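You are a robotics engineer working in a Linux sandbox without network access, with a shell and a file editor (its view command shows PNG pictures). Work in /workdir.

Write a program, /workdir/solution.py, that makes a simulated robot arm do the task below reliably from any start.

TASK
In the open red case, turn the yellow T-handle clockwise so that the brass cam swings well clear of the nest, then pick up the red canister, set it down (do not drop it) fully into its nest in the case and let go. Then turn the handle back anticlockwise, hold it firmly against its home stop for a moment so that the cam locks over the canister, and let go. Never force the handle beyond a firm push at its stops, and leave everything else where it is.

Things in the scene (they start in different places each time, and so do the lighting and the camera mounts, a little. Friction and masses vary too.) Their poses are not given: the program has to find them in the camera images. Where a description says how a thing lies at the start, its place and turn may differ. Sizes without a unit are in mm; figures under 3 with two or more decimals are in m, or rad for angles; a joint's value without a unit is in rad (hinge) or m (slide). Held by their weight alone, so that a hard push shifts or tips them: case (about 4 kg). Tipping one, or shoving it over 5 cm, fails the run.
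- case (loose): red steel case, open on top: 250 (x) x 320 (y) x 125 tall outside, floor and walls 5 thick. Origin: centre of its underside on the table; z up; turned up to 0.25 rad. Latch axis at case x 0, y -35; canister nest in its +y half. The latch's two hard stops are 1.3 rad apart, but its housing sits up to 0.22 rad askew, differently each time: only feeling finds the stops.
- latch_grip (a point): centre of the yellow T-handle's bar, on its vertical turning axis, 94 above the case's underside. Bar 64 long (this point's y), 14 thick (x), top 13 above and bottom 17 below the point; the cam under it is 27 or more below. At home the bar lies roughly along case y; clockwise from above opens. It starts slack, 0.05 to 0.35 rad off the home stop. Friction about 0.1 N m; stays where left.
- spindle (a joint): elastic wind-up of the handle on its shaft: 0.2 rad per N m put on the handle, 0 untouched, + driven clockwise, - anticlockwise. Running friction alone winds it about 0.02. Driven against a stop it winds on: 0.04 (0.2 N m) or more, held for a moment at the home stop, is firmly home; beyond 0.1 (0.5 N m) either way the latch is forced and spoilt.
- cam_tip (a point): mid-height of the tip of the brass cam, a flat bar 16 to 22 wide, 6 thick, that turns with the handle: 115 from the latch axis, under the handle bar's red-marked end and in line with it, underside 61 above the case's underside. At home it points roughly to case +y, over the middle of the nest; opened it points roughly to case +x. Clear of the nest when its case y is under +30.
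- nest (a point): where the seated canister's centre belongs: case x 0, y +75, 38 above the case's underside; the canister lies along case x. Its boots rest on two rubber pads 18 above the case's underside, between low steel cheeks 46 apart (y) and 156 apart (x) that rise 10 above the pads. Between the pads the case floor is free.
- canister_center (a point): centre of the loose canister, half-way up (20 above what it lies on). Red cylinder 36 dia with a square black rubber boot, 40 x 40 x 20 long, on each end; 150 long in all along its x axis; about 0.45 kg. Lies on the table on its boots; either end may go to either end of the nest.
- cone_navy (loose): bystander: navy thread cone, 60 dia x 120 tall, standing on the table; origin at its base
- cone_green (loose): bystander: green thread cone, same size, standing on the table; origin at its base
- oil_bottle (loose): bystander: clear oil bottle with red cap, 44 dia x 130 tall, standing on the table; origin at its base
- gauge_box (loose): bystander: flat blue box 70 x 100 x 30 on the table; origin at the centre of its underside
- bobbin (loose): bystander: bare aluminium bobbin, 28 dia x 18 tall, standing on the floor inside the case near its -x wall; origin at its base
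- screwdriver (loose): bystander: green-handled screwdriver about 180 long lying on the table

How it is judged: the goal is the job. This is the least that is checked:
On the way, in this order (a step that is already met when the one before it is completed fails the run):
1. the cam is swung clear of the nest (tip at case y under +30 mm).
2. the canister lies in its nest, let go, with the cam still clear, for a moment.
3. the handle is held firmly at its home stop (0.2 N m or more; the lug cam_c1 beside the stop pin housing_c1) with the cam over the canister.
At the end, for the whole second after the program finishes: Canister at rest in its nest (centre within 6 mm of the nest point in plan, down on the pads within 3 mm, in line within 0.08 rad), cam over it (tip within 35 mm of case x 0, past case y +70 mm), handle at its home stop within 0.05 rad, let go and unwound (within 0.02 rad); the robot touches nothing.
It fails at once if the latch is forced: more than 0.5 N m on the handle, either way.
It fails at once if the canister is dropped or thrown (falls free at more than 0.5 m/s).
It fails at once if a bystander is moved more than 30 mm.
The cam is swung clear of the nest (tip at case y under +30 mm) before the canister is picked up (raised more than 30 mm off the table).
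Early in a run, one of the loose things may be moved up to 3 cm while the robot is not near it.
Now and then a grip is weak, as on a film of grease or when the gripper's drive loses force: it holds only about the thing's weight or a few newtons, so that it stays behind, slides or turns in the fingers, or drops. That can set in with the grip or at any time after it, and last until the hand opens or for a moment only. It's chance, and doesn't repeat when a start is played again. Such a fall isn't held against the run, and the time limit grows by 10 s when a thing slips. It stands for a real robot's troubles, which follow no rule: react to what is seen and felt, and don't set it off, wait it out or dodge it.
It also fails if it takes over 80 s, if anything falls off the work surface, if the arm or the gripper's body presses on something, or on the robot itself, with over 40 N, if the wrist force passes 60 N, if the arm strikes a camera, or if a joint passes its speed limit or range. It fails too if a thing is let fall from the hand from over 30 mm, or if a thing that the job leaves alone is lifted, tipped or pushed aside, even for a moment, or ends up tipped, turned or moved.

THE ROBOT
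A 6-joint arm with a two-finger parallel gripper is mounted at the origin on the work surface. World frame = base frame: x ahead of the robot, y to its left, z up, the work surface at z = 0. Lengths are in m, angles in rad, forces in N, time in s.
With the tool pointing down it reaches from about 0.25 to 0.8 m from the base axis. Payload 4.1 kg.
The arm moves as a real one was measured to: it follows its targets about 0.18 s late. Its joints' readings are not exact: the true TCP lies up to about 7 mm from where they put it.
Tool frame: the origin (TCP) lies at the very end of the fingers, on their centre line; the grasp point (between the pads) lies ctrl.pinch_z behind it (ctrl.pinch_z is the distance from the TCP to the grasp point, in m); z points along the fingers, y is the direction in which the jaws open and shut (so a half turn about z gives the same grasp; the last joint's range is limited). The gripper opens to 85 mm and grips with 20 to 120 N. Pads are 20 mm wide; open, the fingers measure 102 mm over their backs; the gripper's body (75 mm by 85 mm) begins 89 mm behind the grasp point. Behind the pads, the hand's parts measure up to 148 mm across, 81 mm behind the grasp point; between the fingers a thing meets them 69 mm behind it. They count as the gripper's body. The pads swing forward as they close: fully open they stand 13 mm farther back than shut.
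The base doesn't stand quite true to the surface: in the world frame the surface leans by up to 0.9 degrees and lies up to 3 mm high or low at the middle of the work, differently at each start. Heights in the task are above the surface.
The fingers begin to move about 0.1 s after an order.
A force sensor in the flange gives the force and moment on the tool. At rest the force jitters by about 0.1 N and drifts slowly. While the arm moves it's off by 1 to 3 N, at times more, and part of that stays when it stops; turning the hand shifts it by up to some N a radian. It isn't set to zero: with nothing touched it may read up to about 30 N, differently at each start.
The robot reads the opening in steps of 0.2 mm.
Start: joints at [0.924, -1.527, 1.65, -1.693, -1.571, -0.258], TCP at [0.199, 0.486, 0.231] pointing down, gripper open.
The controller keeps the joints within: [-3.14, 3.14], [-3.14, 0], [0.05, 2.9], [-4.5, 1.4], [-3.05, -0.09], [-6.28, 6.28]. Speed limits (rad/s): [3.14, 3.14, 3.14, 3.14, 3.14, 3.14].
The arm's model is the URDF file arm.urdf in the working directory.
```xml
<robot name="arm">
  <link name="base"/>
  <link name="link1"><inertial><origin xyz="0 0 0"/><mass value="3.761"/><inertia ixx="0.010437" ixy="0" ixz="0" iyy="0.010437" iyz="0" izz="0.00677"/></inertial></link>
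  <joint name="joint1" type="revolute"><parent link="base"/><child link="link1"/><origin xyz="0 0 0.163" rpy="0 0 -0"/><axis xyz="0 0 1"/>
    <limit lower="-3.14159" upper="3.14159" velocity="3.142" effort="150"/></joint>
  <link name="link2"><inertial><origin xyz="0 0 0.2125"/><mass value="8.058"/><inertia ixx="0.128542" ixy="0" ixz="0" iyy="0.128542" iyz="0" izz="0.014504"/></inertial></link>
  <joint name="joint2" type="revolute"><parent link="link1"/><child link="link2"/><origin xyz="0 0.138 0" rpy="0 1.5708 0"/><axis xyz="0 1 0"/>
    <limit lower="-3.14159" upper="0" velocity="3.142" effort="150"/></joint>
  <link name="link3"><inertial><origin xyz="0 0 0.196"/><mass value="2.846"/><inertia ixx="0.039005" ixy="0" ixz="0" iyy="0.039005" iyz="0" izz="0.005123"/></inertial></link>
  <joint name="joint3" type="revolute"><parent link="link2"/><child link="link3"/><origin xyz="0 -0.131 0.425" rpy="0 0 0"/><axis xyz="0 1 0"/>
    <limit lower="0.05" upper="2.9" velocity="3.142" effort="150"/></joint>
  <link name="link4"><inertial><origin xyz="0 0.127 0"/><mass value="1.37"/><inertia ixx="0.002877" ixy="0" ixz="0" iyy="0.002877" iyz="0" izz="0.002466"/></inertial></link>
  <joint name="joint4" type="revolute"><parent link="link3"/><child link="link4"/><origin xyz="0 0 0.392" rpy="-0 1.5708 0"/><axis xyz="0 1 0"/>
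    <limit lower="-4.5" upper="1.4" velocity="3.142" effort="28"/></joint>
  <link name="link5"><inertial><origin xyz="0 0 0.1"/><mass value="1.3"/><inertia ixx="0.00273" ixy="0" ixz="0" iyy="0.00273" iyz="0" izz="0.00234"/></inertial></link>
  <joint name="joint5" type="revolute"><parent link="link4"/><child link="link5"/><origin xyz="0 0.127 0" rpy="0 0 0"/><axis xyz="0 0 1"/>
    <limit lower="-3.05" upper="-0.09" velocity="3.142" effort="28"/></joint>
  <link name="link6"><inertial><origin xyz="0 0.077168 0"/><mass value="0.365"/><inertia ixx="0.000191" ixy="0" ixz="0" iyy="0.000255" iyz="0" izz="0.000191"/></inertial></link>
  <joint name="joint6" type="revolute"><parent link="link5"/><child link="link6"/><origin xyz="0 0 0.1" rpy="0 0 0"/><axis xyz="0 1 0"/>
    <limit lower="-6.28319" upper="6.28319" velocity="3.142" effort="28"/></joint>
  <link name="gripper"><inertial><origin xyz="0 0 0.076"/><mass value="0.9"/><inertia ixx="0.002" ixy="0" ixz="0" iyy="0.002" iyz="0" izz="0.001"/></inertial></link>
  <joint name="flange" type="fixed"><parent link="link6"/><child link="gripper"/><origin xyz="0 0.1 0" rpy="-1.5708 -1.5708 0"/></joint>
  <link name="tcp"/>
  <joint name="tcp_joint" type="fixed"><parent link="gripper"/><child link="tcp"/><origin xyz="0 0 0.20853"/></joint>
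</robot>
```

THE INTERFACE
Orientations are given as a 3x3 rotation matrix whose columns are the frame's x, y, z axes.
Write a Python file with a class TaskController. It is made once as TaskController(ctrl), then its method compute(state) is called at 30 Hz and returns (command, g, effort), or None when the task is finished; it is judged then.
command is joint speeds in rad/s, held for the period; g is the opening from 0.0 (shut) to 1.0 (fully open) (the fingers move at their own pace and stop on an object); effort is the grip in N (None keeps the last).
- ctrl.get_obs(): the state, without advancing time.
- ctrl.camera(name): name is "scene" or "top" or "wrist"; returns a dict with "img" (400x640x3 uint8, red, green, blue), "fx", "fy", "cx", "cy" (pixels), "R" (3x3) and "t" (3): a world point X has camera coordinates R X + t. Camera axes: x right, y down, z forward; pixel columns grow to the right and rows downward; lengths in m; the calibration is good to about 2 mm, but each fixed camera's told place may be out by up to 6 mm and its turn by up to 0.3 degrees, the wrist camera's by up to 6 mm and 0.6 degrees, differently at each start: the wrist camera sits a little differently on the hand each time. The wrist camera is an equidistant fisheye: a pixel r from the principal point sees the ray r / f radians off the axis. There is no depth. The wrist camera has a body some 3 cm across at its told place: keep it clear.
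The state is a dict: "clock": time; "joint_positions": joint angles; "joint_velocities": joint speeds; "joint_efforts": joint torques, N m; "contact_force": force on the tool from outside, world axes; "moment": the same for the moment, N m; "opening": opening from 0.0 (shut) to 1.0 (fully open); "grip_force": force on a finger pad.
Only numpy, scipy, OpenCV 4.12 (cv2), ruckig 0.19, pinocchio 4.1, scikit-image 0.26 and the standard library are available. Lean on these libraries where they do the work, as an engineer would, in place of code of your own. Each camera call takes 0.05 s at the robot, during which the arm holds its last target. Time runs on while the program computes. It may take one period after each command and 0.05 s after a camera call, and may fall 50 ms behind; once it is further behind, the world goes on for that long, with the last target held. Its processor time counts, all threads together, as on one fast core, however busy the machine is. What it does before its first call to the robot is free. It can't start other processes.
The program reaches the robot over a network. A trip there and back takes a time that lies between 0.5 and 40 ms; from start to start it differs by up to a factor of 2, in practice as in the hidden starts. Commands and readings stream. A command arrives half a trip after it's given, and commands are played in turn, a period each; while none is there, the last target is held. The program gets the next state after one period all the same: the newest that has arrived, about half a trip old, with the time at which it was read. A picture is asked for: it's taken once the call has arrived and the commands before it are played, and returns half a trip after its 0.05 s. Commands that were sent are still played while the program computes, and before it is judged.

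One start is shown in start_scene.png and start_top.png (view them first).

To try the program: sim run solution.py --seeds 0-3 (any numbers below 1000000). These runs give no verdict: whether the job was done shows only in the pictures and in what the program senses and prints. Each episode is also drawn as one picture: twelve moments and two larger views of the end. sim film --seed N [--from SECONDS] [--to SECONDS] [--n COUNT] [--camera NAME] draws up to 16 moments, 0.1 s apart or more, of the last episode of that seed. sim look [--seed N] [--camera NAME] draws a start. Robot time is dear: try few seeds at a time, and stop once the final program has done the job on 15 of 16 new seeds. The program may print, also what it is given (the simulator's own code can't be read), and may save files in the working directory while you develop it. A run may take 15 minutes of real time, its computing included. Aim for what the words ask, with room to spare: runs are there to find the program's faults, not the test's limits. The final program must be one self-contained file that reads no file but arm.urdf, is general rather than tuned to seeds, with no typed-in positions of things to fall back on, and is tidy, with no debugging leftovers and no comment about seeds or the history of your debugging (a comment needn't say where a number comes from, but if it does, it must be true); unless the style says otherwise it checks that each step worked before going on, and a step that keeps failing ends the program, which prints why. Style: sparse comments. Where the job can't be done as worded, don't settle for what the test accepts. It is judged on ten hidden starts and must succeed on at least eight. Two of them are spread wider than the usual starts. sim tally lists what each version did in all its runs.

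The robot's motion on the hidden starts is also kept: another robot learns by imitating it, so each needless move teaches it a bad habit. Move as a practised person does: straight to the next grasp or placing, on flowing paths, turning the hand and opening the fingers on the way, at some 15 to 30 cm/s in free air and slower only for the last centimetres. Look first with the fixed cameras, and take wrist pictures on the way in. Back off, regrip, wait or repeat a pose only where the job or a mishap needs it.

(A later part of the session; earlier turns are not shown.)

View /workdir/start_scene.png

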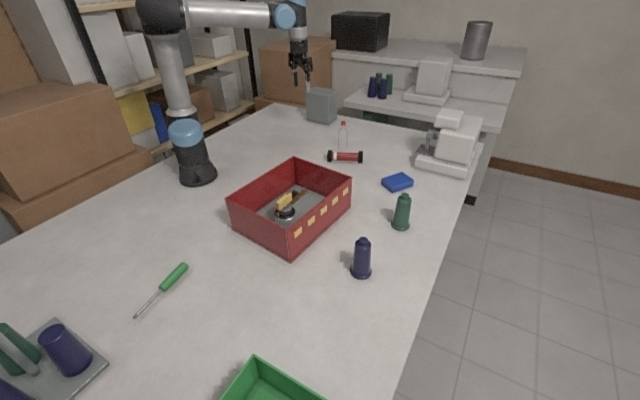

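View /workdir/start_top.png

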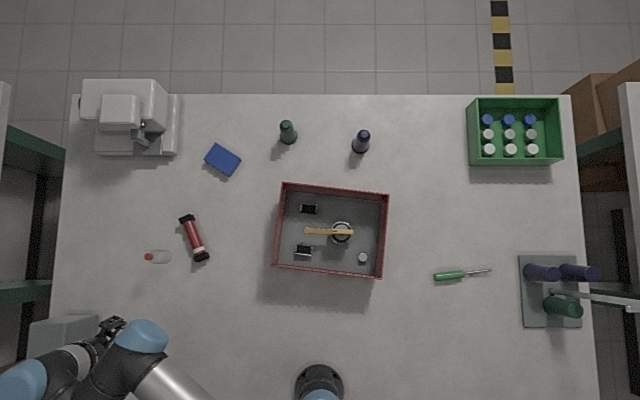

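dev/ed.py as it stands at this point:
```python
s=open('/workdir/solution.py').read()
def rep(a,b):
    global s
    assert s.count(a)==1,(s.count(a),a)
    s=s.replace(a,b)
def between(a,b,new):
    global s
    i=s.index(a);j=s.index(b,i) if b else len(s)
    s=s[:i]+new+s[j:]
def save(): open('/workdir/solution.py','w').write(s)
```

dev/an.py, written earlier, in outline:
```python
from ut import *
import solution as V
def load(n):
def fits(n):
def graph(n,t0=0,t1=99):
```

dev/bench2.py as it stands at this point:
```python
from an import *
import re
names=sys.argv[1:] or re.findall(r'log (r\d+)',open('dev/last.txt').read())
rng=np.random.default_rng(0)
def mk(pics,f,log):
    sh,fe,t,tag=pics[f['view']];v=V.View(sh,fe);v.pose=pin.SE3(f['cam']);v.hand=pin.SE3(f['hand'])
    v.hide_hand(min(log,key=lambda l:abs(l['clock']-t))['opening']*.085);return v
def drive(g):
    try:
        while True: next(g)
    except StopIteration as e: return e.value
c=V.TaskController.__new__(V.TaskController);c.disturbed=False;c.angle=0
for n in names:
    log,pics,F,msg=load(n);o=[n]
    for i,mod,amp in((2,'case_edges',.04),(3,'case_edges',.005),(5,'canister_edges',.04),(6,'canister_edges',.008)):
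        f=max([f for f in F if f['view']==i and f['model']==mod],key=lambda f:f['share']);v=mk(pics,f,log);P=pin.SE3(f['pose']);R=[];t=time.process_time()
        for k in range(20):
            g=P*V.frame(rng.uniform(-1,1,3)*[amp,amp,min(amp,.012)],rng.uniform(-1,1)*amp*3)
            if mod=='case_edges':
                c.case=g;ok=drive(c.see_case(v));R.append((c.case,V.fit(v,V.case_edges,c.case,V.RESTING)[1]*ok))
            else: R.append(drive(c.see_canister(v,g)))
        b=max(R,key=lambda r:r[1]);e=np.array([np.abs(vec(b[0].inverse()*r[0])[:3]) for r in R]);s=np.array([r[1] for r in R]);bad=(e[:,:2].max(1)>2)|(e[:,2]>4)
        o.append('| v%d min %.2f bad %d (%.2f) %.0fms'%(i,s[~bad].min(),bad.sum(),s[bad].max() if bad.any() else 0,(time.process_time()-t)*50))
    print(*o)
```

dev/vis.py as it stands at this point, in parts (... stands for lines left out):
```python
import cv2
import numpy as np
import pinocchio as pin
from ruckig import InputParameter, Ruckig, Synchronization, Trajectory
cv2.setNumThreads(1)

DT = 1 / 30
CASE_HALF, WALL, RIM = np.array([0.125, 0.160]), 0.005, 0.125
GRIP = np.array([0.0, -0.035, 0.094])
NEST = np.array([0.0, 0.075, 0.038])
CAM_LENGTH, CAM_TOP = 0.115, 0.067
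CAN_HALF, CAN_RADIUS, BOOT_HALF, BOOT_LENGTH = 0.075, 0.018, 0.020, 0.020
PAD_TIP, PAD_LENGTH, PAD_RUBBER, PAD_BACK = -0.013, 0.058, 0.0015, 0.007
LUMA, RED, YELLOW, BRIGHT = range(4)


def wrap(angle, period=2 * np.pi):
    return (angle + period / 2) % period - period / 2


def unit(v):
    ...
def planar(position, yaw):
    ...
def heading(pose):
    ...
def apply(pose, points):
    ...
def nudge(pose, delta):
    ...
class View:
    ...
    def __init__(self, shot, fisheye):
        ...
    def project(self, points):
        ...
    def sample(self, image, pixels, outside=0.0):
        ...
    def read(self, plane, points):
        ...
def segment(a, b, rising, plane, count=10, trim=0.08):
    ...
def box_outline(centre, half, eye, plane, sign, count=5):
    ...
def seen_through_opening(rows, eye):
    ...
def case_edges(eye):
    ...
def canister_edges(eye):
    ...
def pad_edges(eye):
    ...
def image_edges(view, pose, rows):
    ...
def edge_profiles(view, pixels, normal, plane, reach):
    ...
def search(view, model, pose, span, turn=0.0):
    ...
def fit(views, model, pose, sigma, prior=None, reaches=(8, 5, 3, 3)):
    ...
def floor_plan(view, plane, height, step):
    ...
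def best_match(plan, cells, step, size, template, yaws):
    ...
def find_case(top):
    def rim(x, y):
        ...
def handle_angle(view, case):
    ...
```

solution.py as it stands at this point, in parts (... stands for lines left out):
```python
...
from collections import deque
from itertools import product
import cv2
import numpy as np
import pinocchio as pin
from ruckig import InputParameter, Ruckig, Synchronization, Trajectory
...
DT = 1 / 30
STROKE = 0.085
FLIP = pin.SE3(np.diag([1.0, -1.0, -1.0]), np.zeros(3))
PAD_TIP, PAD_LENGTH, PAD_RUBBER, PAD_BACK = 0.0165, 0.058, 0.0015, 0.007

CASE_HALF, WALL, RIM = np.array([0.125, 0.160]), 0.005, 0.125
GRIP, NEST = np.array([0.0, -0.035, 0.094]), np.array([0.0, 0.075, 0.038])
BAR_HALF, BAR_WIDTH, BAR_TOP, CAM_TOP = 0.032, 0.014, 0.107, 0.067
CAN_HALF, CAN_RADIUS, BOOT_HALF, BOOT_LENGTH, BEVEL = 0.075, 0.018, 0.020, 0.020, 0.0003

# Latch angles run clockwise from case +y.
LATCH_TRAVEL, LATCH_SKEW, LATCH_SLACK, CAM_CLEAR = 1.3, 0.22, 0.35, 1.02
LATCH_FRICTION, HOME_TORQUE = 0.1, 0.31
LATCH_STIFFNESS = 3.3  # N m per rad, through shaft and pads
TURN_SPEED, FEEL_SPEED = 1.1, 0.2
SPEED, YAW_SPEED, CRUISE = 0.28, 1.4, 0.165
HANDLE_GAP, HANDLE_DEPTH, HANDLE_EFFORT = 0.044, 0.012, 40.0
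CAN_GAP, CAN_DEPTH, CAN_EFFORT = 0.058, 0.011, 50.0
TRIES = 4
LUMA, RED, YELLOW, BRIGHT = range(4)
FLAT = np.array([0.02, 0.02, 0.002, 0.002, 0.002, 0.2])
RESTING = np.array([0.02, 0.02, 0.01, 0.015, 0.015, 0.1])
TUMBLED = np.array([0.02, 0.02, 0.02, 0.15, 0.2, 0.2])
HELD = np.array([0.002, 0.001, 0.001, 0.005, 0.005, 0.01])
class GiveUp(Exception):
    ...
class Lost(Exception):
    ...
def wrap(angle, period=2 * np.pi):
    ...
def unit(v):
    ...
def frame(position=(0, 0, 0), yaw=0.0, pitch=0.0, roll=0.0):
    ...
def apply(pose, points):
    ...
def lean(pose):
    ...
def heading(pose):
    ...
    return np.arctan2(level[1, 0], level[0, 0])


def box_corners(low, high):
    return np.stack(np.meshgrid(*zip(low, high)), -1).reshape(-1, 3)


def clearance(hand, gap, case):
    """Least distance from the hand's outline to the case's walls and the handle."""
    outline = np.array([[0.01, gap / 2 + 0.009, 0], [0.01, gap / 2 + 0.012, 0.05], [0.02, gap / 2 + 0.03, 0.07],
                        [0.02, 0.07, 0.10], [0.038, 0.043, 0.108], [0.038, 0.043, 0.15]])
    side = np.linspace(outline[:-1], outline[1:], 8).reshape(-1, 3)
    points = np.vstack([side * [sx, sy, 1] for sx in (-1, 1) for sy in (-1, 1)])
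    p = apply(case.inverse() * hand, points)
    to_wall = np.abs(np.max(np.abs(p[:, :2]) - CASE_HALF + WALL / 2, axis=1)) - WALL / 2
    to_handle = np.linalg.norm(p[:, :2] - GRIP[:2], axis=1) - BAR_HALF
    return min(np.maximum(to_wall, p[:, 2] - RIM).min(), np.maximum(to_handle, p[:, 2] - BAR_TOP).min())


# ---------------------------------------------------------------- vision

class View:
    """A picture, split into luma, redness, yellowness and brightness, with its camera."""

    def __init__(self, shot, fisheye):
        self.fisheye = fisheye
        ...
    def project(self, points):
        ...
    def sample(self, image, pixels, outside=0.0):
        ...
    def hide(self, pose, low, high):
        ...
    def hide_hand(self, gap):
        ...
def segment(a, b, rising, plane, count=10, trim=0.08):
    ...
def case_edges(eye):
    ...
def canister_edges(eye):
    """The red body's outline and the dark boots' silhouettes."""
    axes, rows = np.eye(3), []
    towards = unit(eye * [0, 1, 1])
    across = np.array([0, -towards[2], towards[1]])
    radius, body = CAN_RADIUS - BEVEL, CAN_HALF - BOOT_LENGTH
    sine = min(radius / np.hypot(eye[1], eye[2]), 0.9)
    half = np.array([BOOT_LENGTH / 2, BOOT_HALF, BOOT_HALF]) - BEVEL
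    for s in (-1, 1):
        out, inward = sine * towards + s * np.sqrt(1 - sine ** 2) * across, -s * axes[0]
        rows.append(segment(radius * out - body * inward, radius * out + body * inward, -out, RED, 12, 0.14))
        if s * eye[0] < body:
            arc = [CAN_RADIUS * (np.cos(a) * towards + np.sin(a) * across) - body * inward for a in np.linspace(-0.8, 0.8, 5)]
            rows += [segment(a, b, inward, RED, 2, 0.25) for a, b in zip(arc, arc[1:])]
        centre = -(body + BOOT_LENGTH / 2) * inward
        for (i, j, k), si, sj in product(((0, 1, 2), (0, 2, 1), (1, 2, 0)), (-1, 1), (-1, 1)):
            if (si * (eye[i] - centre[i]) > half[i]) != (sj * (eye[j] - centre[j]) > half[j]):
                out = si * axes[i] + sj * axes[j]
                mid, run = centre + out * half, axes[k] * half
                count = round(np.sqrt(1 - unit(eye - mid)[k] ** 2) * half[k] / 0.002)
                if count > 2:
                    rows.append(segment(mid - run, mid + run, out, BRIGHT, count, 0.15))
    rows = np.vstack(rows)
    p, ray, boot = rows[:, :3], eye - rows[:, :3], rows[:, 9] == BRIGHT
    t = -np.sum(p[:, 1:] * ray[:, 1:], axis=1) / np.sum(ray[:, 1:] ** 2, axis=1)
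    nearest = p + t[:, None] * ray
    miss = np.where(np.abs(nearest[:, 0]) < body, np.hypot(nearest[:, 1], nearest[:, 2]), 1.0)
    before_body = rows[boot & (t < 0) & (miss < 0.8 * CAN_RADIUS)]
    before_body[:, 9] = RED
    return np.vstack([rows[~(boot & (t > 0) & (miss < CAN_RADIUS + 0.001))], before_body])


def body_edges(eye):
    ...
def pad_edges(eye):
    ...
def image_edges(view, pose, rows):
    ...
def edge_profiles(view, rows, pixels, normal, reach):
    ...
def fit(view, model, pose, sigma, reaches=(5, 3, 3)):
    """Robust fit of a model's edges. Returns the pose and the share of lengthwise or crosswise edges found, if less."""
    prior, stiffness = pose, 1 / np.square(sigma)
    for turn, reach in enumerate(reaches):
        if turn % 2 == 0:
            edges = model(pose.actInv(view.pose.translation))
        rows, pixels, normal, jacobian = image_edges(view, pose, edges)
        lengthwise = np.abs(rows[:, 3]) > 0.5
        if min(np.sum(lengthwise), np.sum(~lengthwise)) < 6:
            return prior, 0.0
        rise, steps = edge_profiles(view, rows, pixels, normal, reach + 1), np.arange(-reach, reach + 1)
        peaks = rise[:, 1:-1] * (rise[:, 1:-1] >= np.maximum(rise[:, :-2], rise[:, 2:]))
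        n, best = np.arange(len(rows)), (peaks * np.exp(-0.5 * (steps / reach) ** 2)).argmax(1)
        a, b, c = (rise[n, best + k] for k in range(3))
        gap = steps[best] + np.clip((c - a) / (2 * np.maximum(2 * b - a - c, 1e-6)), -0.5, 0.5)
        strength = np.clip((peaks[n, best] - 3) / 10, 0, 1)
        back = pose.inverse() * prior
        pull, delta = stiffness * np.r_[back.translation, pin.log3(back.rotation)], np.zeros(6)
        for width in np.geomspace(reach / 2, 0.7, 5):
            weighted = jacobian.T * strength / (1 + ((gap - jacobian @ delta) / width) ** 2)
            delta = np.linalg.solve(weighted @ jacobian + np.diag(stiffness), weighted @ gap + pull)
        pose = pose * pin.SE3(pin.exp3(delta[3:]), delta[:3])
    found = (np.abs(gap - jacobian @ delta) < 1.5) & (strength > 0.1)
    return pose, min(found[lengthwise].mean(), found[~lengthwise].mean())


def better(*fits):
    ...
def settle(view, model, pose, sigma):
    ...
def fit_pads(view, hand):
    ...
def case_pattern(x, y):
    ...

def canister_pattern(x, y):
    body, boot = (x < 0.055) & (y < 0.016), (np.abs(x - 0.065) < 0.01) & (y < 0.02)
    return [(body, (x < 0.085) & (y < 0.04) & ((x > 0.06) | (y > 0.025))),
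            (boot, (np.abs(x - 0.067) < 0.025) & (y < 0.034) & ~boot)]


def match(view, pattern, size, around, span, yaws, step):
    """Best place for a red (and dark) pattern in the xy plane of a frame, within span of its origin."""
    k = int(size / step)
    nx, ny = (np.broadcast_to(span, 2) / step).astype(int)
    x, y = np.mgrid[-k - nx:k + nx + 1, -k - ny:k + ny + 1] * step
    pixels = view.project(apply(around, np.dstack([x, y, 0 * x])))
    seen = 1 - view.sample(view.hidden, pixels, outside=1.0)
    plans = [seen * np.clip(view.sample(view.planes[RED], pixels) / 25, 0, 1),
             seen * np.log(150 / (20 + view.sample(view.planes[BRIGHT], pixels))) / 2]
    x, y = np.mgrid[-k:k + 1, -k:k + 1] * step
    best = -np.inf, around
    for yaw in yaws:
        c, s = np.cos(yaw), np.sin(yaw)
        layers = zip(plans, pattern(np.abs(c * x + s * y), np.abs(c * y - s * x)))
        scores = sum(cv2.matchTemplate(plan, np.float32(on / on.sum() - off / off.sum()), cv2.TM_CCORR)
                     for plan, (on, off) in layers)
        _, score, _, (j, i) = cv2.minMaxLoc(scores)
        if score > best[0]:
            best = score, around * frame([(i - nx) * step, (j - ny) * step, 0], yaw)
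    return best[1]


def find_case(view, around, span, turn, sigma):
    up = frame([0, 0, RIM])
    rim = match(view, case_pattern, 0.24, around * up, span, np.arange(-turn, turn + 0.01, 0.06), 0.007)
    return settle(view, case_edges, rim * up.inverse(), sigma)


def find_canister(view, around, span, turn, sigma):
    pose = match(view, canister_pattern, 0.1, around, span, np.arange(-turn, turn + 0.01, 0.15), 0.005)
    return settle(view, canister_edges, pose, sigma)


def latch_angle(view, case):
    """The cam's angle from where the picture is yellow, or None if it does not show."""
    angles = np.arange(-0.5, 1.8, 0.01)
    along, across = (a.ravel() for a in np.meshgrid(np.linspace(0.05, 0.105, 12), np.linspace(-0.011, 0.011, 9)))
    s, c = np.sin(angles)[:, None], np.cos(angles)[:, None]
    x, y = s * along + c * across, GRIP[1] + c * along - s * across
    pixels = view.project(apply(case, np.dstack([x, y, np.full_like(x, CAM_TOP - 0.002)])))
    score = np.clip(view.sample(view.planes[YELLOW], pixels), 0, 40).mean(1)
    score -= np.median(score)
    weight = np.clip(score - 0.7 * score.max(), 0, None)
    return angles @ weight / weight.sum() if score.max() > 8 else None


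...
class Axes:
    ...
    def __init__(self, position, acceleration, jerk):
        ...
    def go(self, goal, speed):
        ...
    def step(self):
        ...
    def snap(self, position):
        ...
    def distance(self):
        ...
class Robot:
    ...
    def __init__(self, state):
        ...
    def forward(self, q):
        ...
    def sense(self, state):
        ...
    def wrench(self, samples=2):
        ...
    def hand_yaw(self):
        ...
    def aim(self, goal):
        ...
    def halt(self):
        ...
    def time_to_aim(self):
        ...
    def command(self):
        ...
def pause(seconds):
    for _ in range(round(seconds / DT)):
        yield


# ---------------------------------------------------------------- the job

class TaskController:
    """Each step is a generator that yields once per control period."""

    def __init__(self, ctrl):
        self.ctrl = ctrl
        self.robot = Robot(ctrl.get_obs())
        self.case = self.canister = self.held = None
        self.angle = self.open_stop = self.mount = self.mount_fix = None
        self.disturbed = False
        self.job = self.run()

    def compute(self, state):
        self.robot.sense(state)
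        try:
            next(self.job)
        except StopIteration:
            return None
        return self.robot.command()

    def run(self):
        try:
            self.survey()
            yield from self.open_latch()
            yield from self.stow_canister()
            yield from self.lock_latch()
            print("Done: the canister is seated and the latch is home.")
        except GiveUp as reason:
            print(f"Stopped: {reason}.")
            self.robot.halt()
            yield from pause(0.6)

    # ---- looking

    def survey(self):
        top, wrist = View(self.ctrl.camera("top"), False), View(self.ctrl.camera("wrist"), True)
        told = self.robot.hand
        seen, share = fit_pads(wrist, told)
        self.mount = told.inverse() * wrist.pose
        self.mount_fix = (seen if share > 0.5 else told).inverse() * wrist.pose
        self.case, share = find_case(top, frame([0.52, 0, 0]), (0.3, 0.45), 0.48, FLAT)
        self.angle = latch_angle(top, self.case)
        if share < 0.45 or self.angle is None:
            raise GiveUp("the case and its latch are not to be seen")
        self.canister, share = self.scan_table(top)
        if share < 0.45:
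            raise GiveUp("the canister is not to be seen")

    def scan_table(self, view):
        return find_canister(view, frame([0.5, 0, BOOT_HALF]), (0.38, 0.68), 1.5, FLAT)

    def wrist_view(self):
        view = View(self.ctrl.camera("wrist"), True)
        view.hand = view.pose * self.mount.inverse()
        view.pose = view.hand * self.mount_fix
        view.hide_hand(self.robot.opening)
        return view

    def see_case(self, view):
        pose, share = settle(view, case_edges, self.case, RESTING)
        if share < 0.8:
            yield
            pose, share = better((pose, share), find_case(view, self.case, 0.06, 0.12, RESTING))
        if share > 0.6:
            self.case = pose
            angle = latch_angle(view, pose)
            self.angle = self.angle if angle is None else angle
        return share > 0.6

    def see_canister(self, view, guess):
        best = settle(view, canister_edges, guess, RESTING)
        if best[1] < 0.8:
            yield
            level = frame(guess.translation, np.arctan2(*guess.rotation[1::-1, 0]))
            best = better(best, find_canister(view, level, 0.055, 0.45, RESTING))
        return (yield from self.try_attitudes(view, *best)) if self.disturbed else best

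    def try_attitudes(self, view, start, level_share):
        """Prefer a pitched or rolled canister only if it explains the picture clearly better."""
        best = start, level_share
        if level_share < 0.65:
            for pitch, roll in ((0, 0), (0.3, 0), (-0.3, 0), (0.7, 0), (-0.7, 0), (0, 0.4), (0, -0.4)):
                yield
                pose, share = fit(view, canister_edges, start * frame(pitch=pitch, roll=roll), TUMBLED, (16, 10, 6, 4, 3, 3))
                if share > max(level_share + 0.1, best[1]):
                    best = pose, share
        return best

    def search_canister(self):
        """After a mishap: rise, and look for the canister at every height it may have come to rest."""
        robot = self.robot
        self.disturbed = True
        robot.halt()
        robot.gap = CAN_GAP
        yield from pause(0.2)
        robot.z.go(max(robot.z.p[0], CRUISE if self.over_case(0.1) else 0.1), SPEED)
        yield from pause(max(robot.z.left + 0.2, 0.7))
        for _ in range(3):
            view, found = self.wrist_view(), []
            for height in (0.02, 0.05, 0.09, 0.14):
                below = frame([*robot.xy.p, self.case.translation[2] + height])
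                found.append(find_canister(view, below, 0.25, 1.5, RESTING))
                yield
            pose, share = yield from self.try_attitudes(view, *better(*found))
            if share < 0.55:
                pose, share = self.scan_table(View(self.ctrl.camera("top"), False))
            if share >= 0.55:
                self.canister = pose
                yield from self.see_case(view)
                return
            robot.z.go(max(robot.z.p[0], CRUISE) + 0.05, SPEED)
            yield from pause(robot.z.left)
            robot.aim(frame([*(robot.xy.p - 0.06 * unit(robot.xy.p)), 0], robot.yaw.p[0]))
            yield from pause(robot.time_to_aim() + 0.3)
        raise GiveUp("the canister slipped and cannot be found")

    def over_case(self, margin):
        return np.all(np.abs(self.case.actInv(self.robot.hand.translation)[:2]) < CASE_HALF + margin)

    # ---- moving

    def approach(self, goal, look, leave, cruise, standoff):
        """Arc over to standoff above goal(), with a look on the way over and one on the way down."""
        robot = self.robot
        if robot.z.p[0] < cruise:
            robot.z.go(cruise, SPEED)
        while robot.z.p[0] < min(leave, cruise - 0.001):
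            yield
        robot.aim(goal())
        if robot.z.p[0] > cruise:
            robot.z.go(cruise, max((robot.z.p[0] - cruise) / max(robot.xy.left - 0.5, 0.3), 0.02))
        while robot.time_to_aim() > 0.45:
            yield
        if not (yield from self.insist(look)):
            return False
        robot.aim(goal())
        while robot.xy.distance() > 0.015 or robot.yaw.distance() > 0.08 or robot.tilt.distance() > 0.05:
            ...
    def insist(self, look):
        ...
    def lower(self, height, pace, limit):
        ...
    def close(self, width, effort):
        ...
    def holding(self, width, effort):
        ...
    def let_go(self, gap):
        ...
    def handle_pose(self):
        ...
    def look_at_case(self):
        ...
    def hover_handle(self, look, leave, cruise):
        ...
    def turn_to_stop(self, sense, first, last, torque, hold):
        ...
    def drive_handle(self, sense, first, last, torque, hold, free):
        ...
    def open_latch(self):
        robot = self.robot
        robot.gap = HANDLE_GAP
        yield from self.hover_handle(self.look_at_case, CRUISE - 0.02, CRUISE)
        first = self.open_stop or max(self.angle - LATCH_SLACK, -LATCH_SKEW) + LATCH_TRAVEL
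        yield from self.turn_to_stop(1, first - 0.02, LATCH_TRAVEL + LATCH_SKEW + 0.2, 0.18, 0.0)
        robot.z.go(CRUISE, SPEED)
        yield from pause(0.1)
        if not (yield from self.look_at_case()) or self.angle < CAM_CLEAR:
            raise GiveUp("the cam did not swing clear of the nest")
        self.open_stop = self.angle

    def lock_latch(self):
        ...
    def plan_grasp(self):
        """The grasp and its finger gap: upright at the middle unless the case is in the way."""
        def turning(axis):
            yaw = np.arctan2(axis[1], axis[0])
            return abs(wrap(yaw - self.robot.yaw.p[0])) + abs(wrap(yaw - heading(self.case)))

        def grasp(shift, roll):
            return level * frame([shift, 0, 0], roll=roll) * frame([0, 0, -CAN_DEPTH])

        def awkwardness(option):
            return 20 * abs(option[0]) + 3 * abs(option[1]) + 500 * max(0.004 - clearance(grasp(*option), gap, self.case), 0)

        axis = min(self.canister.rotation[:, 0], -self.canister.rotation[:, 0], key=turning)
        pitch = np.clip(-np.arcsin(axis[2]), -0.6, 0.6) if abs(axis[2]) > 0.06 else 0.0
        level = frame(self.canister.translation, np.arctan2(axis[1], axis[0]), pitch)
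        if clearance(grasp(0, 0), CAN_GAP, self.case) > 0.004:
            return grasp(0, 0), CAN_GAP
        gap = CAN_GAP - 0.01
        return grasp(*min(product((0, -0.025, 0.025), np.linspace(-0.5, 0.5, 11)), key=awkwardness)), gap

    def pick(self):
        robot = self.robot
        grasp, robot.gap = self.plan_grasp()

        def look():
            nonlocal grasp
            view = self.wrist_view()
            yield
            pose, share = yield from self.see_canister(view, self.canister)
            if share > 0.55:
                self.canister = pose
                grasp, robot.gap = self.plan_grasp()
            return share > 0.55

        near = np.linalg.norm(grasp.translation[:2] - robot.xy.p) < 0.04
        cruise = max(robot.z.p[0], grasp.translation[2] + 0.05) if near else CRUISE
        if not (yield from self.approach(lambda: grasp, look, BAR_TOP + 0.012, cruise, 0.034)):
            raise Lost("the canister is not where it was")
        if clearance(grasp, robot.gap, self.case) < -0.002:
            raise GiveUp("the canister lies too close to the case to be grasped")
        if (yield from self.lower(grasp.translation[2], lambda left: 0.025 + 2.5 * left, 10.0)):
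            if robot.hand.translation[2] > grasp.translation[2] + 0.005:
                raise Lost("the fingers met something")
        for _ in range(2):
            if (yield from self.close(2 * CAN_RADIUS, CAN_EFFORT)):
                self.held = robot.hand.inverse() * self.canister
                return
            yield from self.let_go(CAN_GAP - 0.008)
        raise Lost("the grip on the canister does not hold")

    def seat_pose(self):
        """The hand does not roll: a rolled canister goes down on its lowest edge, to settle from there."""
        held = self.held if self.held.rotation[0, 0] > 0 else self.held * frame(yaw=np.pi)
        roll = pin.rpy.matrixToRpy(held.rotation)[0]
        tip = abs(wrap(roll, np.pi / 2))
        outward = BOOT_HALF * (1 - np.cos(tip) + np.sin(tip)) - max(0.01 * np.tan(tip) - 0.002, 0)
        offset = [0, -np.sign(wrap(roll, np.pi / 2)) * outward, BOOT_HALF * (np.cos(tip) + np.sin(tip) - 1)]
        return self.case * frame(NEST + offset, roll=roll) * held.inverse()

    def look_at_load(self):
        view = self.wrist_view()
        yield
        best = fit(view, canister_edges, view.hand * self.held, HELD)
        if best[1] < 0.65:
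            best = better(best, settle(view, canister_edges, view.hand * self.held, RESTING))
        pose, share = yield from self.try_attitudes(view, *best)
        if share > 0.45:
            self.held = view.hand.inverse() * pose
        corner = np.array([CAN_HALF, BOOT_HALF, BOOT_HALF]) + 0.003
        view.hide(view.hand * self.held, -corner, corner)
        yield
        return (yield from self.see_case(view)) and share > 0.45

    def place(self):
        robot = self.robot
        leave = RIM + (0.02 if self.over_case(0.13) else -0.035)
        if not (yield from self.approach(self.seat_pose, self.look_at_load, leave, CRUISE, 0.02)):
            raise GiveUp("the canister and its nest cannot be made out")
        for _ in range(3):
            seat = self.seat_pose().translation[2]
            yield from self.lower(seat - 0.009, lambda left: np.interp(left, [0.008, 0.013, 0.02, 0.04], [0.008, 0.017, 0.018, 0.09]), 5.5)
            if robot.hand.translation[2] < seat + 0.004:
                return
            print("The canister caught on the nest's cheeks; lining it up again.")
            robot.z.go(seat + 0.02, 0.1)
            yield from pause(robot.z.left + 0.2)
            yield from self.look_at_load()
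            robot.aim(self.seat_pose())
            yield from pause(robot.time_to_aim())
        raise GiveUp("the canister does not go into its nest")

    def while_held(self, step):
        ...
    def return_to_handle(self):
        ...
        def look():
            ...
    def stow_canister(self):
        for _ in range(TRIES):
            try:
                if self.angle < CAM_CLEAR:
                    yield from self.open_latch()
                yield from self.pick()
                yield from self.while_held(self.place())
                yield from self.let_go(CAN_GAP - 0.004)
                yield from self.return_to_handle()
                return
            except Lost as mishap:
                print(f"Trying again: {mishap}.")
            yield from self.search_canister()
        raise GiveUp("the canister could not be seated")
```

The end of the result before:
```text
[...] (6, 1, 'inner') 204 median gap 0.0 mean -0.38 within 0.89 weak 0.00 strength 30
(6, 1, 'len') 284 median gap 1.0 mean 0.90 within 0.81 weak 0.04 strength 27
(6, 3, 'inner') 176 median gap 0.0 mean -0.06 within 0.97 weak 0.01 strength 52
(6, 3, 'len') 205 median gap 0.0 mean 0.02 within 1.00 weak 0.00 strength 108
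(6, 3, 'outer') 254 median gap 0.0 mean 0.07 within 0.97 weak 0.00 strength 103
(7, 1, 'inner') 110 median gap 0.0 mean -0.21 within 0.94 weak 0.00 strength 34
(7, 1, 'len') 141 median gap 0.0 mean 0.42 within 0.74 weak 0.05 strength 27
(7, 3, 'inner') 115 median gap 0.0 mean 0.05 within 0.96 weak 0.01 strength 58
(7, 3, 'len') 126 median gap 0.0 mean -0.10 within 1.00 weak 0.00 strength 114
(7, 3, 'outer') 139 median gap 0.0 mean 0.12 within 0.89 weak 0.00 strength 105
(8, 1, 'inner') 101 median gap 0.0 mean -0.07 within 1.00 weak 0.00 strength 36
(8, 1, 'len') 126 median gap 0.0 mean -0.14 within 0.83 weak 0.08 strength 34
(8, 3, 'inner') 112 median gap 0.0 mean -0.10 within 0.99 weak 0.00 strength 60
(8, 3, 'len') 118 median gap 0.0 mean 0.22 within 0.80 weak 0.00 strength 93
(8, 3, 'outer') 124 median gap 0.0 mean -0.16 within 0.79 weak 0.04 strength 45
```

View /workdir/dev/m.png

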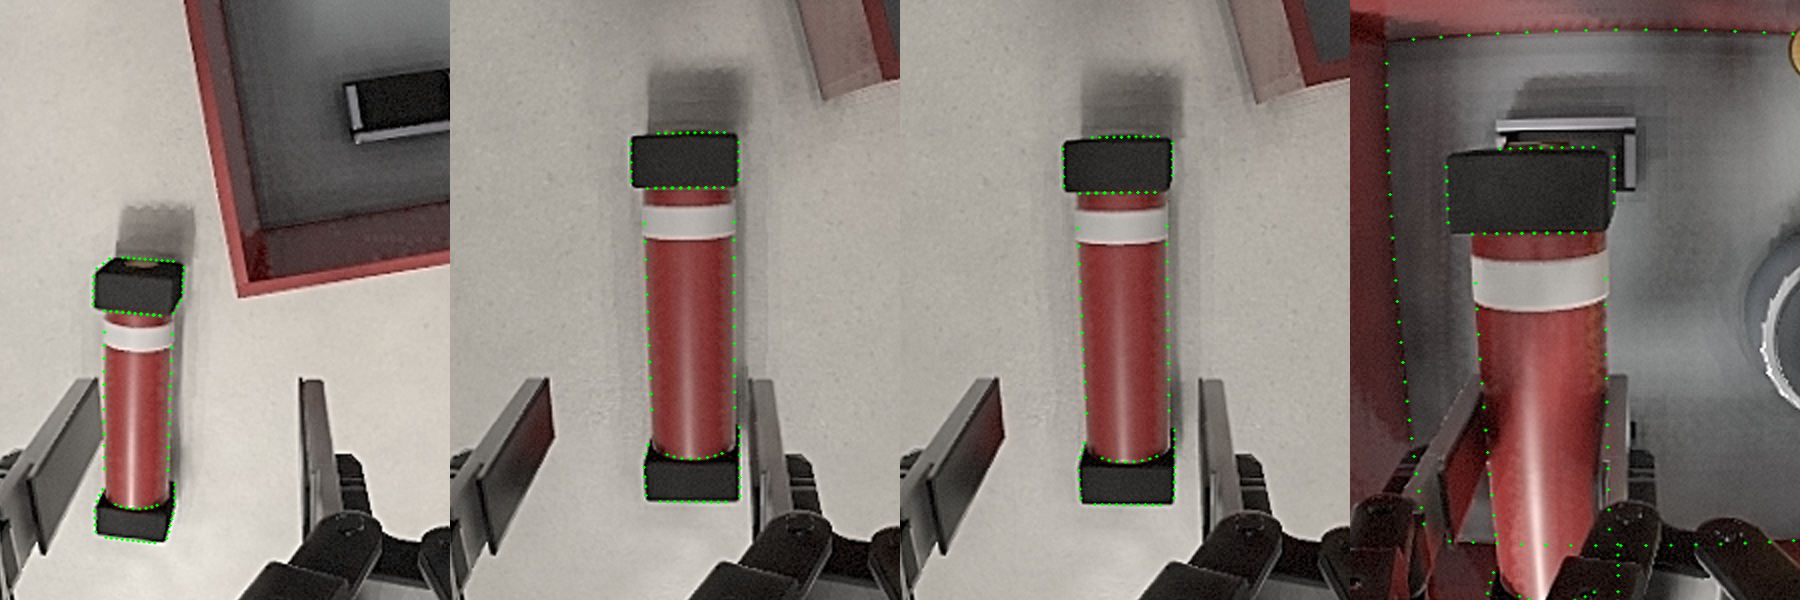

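```bash
cd /workdir/dev; cat > edit4.py <<'E'
from ed import *
rep("radius, body = CAN_RADIUS - BEVEL, CAN_HALF - BOOT_LENGTH","radius, body = CAN_RADIUS - PALE_RIM, CAN_HALF - BOOT_LENGTH")
rep("CAN_HALF, CAN_RADIUS, BOOT_HALF, BOOT_LENGTH, BEVEL = 0.075, 0.018, 0.020, 0.020, 0.0003","""CAN_HALF, CAN_RADIUS, BOOT_HALF, BOOT_LENGTH = 0.075, 0.018, 0.020, 0.020
BEVEL, PALE_RIM = 0.0003, 0.001  # by how much the boots and the red body look smaller than they are
BOTTLE_RADIUS, BOTTLE_TOP = 0.022, 0.130""")
rep('''Returns the pose and the share of lengthwise or crosswise edges found, if less."""''','''Returns the pose and the share of edges found in its worst part."""''')
rep('''    found = (np.abs(gap - jacobian @ delta) < 1.5) & (strength > 0.1)
    return pose, min(found[lengthwise].mean(), found[~lengthwise].mean())''','''    found = (np.abs(gap - jacobian @ delta) < np.where(rows[:, 9] == RED, 2.0, 1.5)) & (strength > 0.1)
    parts = [lengthwise, ~lengthwise, ~lengthwise & (rows[:, 0] > 0), ~lengthwise & (rows[:, 0] < 0)]
    return pose, min(found[part].mean() for part in parts[:2] + [end for end in parts[2:] if end.sum() > 11])''')
between("def clearance(","# ---------------------------------------------------------------- vision",'''def hand_outline(gap):
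    """Points on the backs of the fingers, the knuckles and the body."""
    corners = np.array([[0.01, gap / 2 + 0.009, 0], [0.01, gap / 2 + 0.012, 0.045], [0.02, gap / 2 + 0.035, 0.06],
                        [0.02, 0.074, 0.085], [0.02, 0.074, 0.105], [0.038, 0.043, 0.13], [0.038, 0.043, 0.16]])
    side = np.linspace(corners[:-1], corners[1:], 8).reshape(-1, 3)
    return np.vstack([side * [sx, sy, 1] for sx in (-1, 0, 1) for sy in (-1, 1)])


''')
rep('''def match(view,''','''def cap_pattern(x, y):
    r = np.hypot(x, y)
    return [(r < 0.011, np.abs(r - 0.03) < 0.008)]


def match(view,''')
rep('''    """Best place for a red (and dark) pattern in the xy plane of a frame, within span of its origin."""''','''    """Best pose and score of a red (and dark) pattern in a frame's xy plane, within span of its origin."""''')
rep('''    best = -np.inf, around
''','''    best = around, -np.inf
''')
rep('''        if score > best[0]:
            best = score, around * frame([(i - nx) * step, (j - ny) * step, 0], yaw)
    return best[1]''','''        best = better(best, (around * frame([(i - nx) * step, (j - ny) * step, 0], yaw), score))
    return best''')
rep("rim = match(","rim, _ = match(")
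rep("pose = match(","pose, _ = match(")
rep('''def latch_angle(''','''def find_bottle(view, case, canister):
    """The oil bottle's cap, the one red thing besides the case and the canister, or None."""
    view.hide(case, [*-CASE_HALF - 0.02, 0], [*CASE_HALF + 0.02, RIM])
    view.hide(canister, -CAN_CORNER - 0.005, CAN_CORNER + 0.005)
    around = frame([*canister.translation[:2], BOTTLE_TOP - 0.006])
    cap, score = match(view, cap_pattern, 0.04, around, 0.3, [0.0], 0.003)
    return cap.translation[:2] if score > 0.6 else None


def latch_angle(''')
rep("BEVEL, PALE_RIM =","CAN_CORNER = np.array([CAN_HALF, BOOT_HALF, BOOT_HALF])\nBEVEL, PALE_RIM =")
rep('''        corner = np.array([CAN_HALF, BOOT_HALF, BOOT_HALF]) + 0.003
        view.hide(view.hand * self.held, -corner, corner)''','''        view.hide(view.hand * self.held, -CAN_CORNER - 0.003, CAN_CORNER + 0.003)''')
rep('''        self.case = self.canister = self.held = None
''','''        self.case = self.canister = self.bottle = self.held = None
        self.top_fix = frame()
''')
between("        self.canister, share = self.scan_table(top)","    def wrist_view(",'''        if not self.scan_table(top):
            raise GiveUp("the canister is not to be seen")
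        wrist.hand, wrist.pose = told, told * self.mount_fix
        wrist.hide_hand(STROKE)
        pose, share = find_canister(wrist, self.canister, 0.025, 0.0, RESTING)
        if share > 0.7:
            self.top_fix = frame((pose.translation - self.canister.translation) * [1, 1, 0])

    def top_view(self):
        view = View(self.ctrl.camera("top"), False)
        view.pose = self.top_fix * view.pose
        return view

    def scan_table(self, top):
        pose, share = find_canister(top, frame([0.5, 0, BOOT_HALF]), (0.38, 0.68), 1.5, FLAT)
        if share > 0.45:
            self.canister = pose
            bottle = find_bottle(top, self.case, pose)
            self.bottle = self.bottle if bottle is None else bottle
        return share > 0.45

    def rescan_table(self, top):
        """Things may have been moved since the first look."""
        pose, share = find_canister(top, self.canister, 0.06, 0.45, FLAT)
        self.canister = pose if share > 0.45 else self.canister
        yield
        bottle = find_bottle(top, self.case, self.canister)
        self.bottle = self.bottle if bottle is None else bottle

''')
rep('''        if share > 0.45:
            self.canister = pose
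            bottle = find_bottle(top, self.case, pose)
            self.bottle = self.bottle if bottle is None else bottle
        return share > 0.45
''','''        self.canister = pose if share > 0.45 else self.canister
        return share > 0.45
''')
rep('''        self.bottle = self.bottle if bottle is None else bottle

''','''        self.bottle = bottle

''')
rep('''        bottle = find_bottle(top, self.case, self.canister)
        self.bottle = bottle
''','''        self.bottle = find_bottle(top, self.case, self.canister)
''')
rep('''        """Things may have been moved since the first look."""''','''        """Where the canister is by now, and the bottle that may stand beside it."""''')
rep('''        robot.z.go(CRUISE, SPEED)
        yield from pause(0.1)
        if not (yield from self.look_at_case()) or self.angle < CAM_CLEAR:
            raise GiveUp("the cam did not swing clear of the nest")
        self.open_stop = self.angle
''','''        wrist, top = self.wrist_view(), self.top_view()
        robot.z.go(CRUISE, SPEED)
        yield
        if not (yield from self.see_case(wrist)) or self.angle < CAM_CLEAR:
            raise GiveUp("the cam did not swing clear of the nest")
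        self.open_stop = self.angle
        if not self.disturbed:
            yield
            yield from self.rescan_table(top)
''')
between("    def search_canister(","    # ---- moving",'''    def search_canister(self):
        """After a mishap: rise, and look for the canister at every height it may have come to rest."""
        robot = self.robot
        self.disturbed = True
        robot.halt()
        robot.gap = CAN_GAP - 0.008
        yield from pause(0.1)
        robot.z.go(0.07 if robot.z.goal[0] < 0.06 else max(robot.z.goal[0], CRUISE), SPEED)
        yield from pause(max(robot.z.left + 0.2, 0.6))
        for _ in range(3):
            view, found = self.wrist_view(), []
            yield from self.see_case(view)
            for height in (0.02, 0.045, 0.08, 0.14):
                below = frame([*robot.xy.p, self.case.translation[2] + height])
                found.append(find_canister(view, below, 0.25, 1.5, RESTING))
                yield
                if found[-1][1] > 0.85:
                    break
            pose, share = yield from self.try_attitudes(view, *better(*found))
            if share > 0.55:
                self.canister = pose
            if share > 0.55 or self.scan_table(self.top_view()):
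                return
            robot.z.go(max(robot.z.p[0], CRUISE) + 0.05, SPEED)
            yield from pause(robot.z.left)
            robot.aim(frame([*(robot.xy.p - 0.06 * unit(robot.xy.p)), 0], robot.yaw.p[0]))
            yield from pause(robot.time_to_aim() + 0.3)
        raise GiveUp("the canister slipped and cannot be found")

    def clearance(self, points):
        """Least distance from points to the case's walls, the handle and the bottle."""
        p = apply(self.case.inverse(), points)
        bar = apply(frame(GRIP, np.pi / 2 - self.angle).inverse(), p)
        gaps = [(np.abs(np.max(np.abs(p[:, :2]) - CASE_HALF + WALL / 2, axis=1)) - WALL / 2, RIM),
                (np.max(np.abs(bar[:, :2]) - [BAR_HALF, BAR_WIDTH / 2], axis=1), BAR_TOP)]
        if self.bottle is not None:
            gaps.append((np.linalg.norm(points[:, :2] - self.bottle, axis=1) - BOTTLE_RADIUS - 0.004, BOTTLE_TOP + 0.005))
        return min(np.maximum(beside, p[:, 2] - top).min() for beside, top in gaps)

    def crowding(self, hand, gap):
        """By how much a hand pose falls short of the wanted clearance."""
        return max(MARGIN - self.clearance(apply(hand, hand_outline(gap))), 0.0)

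''')
rep("TRIES = 4","MARGIN, TRIES = 0.004, 5")
rep("500 * max(0.004 - clearance(grasp(*option), gap, self.case), 0)","500 * self.crowding(grasp(*option), gap)")
rep("if clearance(grasp(0, 0), CAN_GAP, self.case) > 0.004:","if not self.crowding(grasp(0, 0), CAN_GAP):")
rep("unless the case is in the way","unless something is in the way")
rep("product((0, -0.025, 0.025), np.linspace(-0.5, 0.5, 11))","product((0, -0.025, 0.025), np.linspace(-0.5, 0.5, 15))")
rep("return 20 * abs(option[0])","return 35 * abs(option[0])")
between("        near = np.linalg.norm(grasp","        if (yield from self.lower(grasp",'''        above = np.linalg.norm(grasp.translation[:2] - robot.xy.p) < 0.012 and np.abs(pin.log3(grasp.rotation.T @ robot.hand.rotation)).max() < 0.1
        cruise = max(robot.z.p[0], grasp.translation[2] + 0.05) if above else CRUISE
        leave = RIM + 0.02 if self.disturbed else BAR_TOP + 0.012
        if not (yield from self.approach(lambda: grasp, look, leave, cruise, 0.034)):
            raise Lost("the canister is not where it was")
        if self.crowding(grasp, robot.gap) > MARGIN + 0.002:
            raise GiveUp("there is no room for the hand beside the canister")
''')
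between("    def seat_pose(","    def look_at_load(",'''    def seat_pose(self):
        """The hand leans to level the canister if there is room; else that goes down on its lowest edge and settles."""
        held = self.held if self.held.rotation[0, 0] > 0 else self.held * frame(yaw=np.pi)
        in_hand = pin.rpy.matrixToRpy(held.rotation)[0]

        def hand(leaning):
            roll = wrap(in_hand + leaning, np.pi / 2)
            cos, sin = np.cos(roll), abs(np.sin(roll))
            outward = BOOT_HALF * (1 - cos + sin) - max(CHEEK_RISE * sin / cos - 0.002, 0)
            offset = [0, -np.sign(roll) * outward, BOOT_HALF * (cos + sin - 1)]
            return self.case * frame(NEST + offset, roll=in_hand + leaning) * held.inverse()

        def awkwardness(leaning):
            return abs(leaning) + 2 * abs(wrap(in_hand + leaning, np.pi / 2)) + 200 * self.crowding(hand(leaning), CAN_GAP - 0.006)

        return hand(min(np.linspace(-0.35, 0.35, 11), key=awkwardness))

''')
rep("BAR_HALF, BAR_WIDTH, BAR_TOP, CAM_TOP = 0.032, 0.014, 0.107, 0.067","BAR_HALF, BAR_WIDTH, BAR_TOP, CAM_TOP, CHEEK_RISE = 0.032, 0.014, 0.107, 0.067, 0.010")
rep('''        leave = RIM + (0.02 if self.over_case(0.13) else -0.035)
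''','''        room = self.clearance(apply(robot.hand * self.held * frame([0, 0, -0.03]), box_corners(-CAN_CORNER, CAN_CORNER)))
        leave = RIM + (0.02 if room < 0.04 else -0.035)
        yield from self.lift()
''')
rep('''    def place(self):''','''    def lift(self):
        """Start lifting; if the grip weakens in the first centimetres, put the canister back."""
        robot, start = self.robot, self.robot.z.p[0]
        robot.z.go(CRUISE, SPEED)
        while robot.z.p[0] < min(start + 0.07, CRUISE - 0.001):
            yield
            if not self.holding(2 * CAN_RADIUS, CAN_EFFORT):
                robot.halt()
                yield from pause(robot.z.left + 0.25)
                yield from self.lower(start, lambda left: 0.015 + 1.5 * left, 6.0)
                raise Lost("the grip on the canister went weak")

    def place(self):''')
rep("yield from self.let_go(CAN_GAP - 0.004)","yield from self.let_go(CAN_GAP - 0.006)")
save()
E
python edit4.py; cd ..; grep -n over_case solution.py; cat > dev/t9.py <<'E'
from an import *
import re,glob
class C:
    def __init__(s,p,o):s.d={'top':p[0][0],'wrist':p[1][0]};s.o=o
    def get_obs(s):return s.o
    def camera(s,n):return s.d[n]
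for fn in sorted(glob.glob('dev/r*.pkl')):
    n=fn[4:-4];log,pics,F,msg=load(n)
    if not log or not isinstance(log[0],dict): continue
    c=V.TaskController(C(pics,log[0]));c.survey();top=c.top_view();t=time.process_time();list(c.rescan_table(top));t=time.process_time()-t
    b=c.bottle
    f=max([f for f in F if f['view']==6],key=lambda f:f['share']);P=pin.SE3(f['pose']);d=(P.translation-c.canister.translation)[:2]*1000
    s=V.find_canister(c.top_view(),c.canister,.06,.45,V.FLAT)[1]
    c.canister=P;c.angle=1.3;g,gap=c.plan_grasp();c.held=g.inverse()*P;sp=c.seat_pose()
    print(n,'%.3f top %.2f'%(t,s),c.top_fix.translation[:2]*1000,'err',d,'bottle',None if b is None else P.actInv(np.r_[b,0])[:2]*1000,'lean',V.lean(g),gap,vec(c.held)[[0,3]],'seat',vec(c.case.inverse()*sp).round())
E
python dev/t9.py; python dev/bench2.py
```

```text
r018231 0.044 top 0.75 [  7.79 -13.78] err [ -6.13 -12.78] bottle [-190.09   71.99] lean [-0.  0.] 0.058 [0.   6.04] seat [  0.  75.  27.  -0. -22.   0.]
r018570 0.022 top 0.89 [ 4.24 -5.76] err [18.8   2.37] bottle [-133.85    4.47] lean [-0.  0.] 0.058 [ 0.   10.29] seat [-0. 75. 27. -0.  7.  0.]
r056087 0.048 top 0.77 [-3.34 -7.83] err [-28.16  17.41] bottle [156.8  251.99] lean [-0.  0.] 0.058 [ 0.   18.87] seat [-0. 75. 27.  0.  3.  0.]
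r062035 0.018 top 1.00 [ -5.17 -10.05] err [ 1.93 34.63] bottle [-16.61  62.4 ] lean [ 0.49 -0.09] 0.048 [   0.   -500.35] seat [ -0.  83.  31. 280.   3.  -1.]
r092178 0.018 top 1.00 [  1.98 -13.57] err [17.38  2.34] bottle [-98.24 213.24] lean [-0.  0.] 0.058 [0.   0.22] seat [  0.  75.  27.  -0. -14.  -0.]
r105622 0.020 top 0.93 [ -8.6  -12.53] err [10.57 18.11] bottle [-223.38   53.52] lean [-0.  0.] 0.058 [  0.   -11.26] seat [ 0. 75. 27. -0. -3.  0.]
r168626 0.044 top 0.72 [-10.25  -6.78] err [16.9  10.48] bottle [ 40.82 147.39] lean [-0.  0.] 0.058 [ 0.   10.97] seat [  0.  75.  27.  -0. -11.   0.]
r215601 0.022 top 1.00 [-4.2  -6.78] err [13.63  9.86] bottle [-65.53 238.21] lean [-0.  0.] 0.058 [0.   4.99] seat [ 0. 75. 27.  0. -9. -0.]
r299943 0.047 top 0.83 [-0.17 -6.57] err [16.22  3.21] bottle [-226.26 -159.17] lean [-0.  0.] 0.058 [ 0.   43.35] seat [  0.  74.  28.  -0. -28.  -0.]
r312063 0.024 top 0.96 [-4.42 -2.16] err [19.22 -4.84] bottle [113.47 101.22] lean [-0.  0.] 0.058 [ 0.   -7.43] seat [-0. 75. 27.  0.  0.  0.]
r319021 0.053 top 0.84 [ -9.12 -11.77] err [ -0.72 -11.17] bottle [-147.29   85.96] lean [-0.  0.] 0.058 [0.   8.94] seat [  0.  75.  27.  -0. -14.  -0.]
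r513131 0.054 top 0.66 [ 5.37 -3.97] err [-10.06  27.43] bottle [119.49 -99.55] lean [-0.  0.] 0.058 [ 0.   -8.79] seat [  0.  75.  27.   0. -17.  -0.]
r524804 0.050 top 0.77 [  1.83 -18.61] err [20.47 -2.95] bottle [-109.13  142.82] lean [-0.  0.] 0.058 [ 0.   -2.18] seat [  0.  75.  27.   0. -20.  -0.]
r655667 0.038 top 0.83 [-8.94 -7.55] err [22.22 19.12] bottle [ 75.73 275.92] lean [-0.  0.] 0.058 [0.  8.5] seat [-0. 75. 27.  0.  0.  0.]
r758106 0.049 top 0.68 [ -3.25 -11.11] err [ 3.39 -9.94] bottle [-239.7   187.14] lean [-0.  0.] 0.058 [ 0.   -0.95] seat [ 0. 75. 27. -0. -9.  0.]
r768986 0.022 top 1.00 [ 2.55 -9.94] err [-20.6    1.08] bottle [-186.11  163.45] lean [-0.  0.] 0.058 [0.   1.33] seat [ 0. 75. 27.  0. -4.  0.]
r838521 0.023 top 0.93 [ -6.   -13.44] err [ -9.66 -18.83] bottle [-158.11  209.19] lean [-0.  0.] 0.058 [ 0.   -1.55] seat [ 0. 75. 27.  0. -3.  0.]
r914015 0.024 top 0.98 [ -4.42 -10.72] err [17.2  15.46] bottle [-214.97   61.73] lean [-0.  0.] 0.058 [0.   4.25] seat [-0. 75. 27. -0. 10.  0.]
r982371 0.052 top 0.83 [-3.57 -8.44] err [-16.21  11.75] bottle [136.09  98.27] lean [-0.  0.] 0.058 [0.   6.17] seat [ 0. 75. 27.  0. -7.  0.]
r984381 0.024 top 0.89 [ 1.8  -8.77] err [-11.43  -4.11] bottle [-319.75 -199.54] lean [-0.  0.] 0.058 [ 0.   10.93] seat [-0. 75. 27.  0.  7. -0.]
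r215601 | v2 min 1.00 bad 0 (0.00) 39ms | v3 min 1.00 bad 0 (0.00) 11ms | v5 min 0.95 bad 0 (0.00) 39ms | v6 min 0.93 bad 0 (0.00) 8ms
r168626 | v2 min 1.00 bad 0 (0.00) 39ms | v3 min 1.00 bad 0 (0.00) 10ms | v5 min 0.93 bad 0 (0.00) 34ms | v6 min 0.96 bad 0 (0.00) 5ms
r758106 | v2 min 1.00 bad 0 (0.00) 31ms | v3 min 0.97 bad 0 (0.00) 8ms | v5 min 0.88 bad 0 (0.00) 33ms | v6 min 0.95 bad 0 (0.00) 5ms
r513131 | v2 min 0.98 bad 0 (0.00) 34ms | v3 min 0.95 bad 0 (0.00) 10ms | v5 min 0.56 bad 6 (0.59) 75ms | v6 min 0.88 bad 0 (0.00) 8ms
r982371 | v2 min 0.98 bad 0 (0.00) 31ms | v3 min 1.00 bad 0 (0.00) 9ms | v5 min 0.95 bad 0 (0.00) 30ms | v6 min 0.98 bad 0 (0.00) 6ms
r838521 | v2 min 1.00 bad 0 (0.00) 32ms | v3 min 1.00 bad 0 (0.00) 9ms | v5 min 0.90 bad 0 (0.00) 32ms | v6 min 0.96 bad 0 (0.00) 6ms
r092178 | v2 min 0.94 bad 0 (0.00) 42ms | v3 min 1.00 bad 0 (0.00) 12ms | v5 min 0.95 bad 0 (0.00) 40ms | v6 min 0.93 bad 0 (0.00) 7ms
r655667 | v2 min 0.94 bad 0 (0.00) 28ms | v3 min 1.00 bad 0 (0.00) 10ms | v5 min 0.59 bad 0 (0.00) 76ms | v6 min 0.98 bad 0 (0.00) 6ms
r984381 | v2 min 1.00 bad 0 (0.00) 35ms | v3 min 1.00 bad 0 (0.00) 10ms | v5 min 0.89 bad 1 (0.39) 40ms | v6 min 0.83 bad 0 (0.00) 33ms
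r018231 | v2 min 1.00 bad 0 (0.00) 44ms | v3 min 0.97 bad 0 (0.00) 10ms | v5 min 0.77 bad 0 (0.00) 66ms | v6 min 0.86 bad 0 (0.00) 31ms
r062035 | v2 min 1.00 bad 0 (0.00) 39ms | v3 min 1.00 bad 0 (0.00) 10ms | v5 min 0.87 bad 0 (0.00) 58ms | v6 min 0.86 bad 0 (0.00) 28ms
r914015 | v2 min 1.00 bad 0 (0.00) 28ms | v3 min 1.00 bad 0 (0.00) 11ms | v5 min 0.87 bad 1 (0.84) 57ms | v6 min 0.97 bad 0 (0.00) 6ms
```

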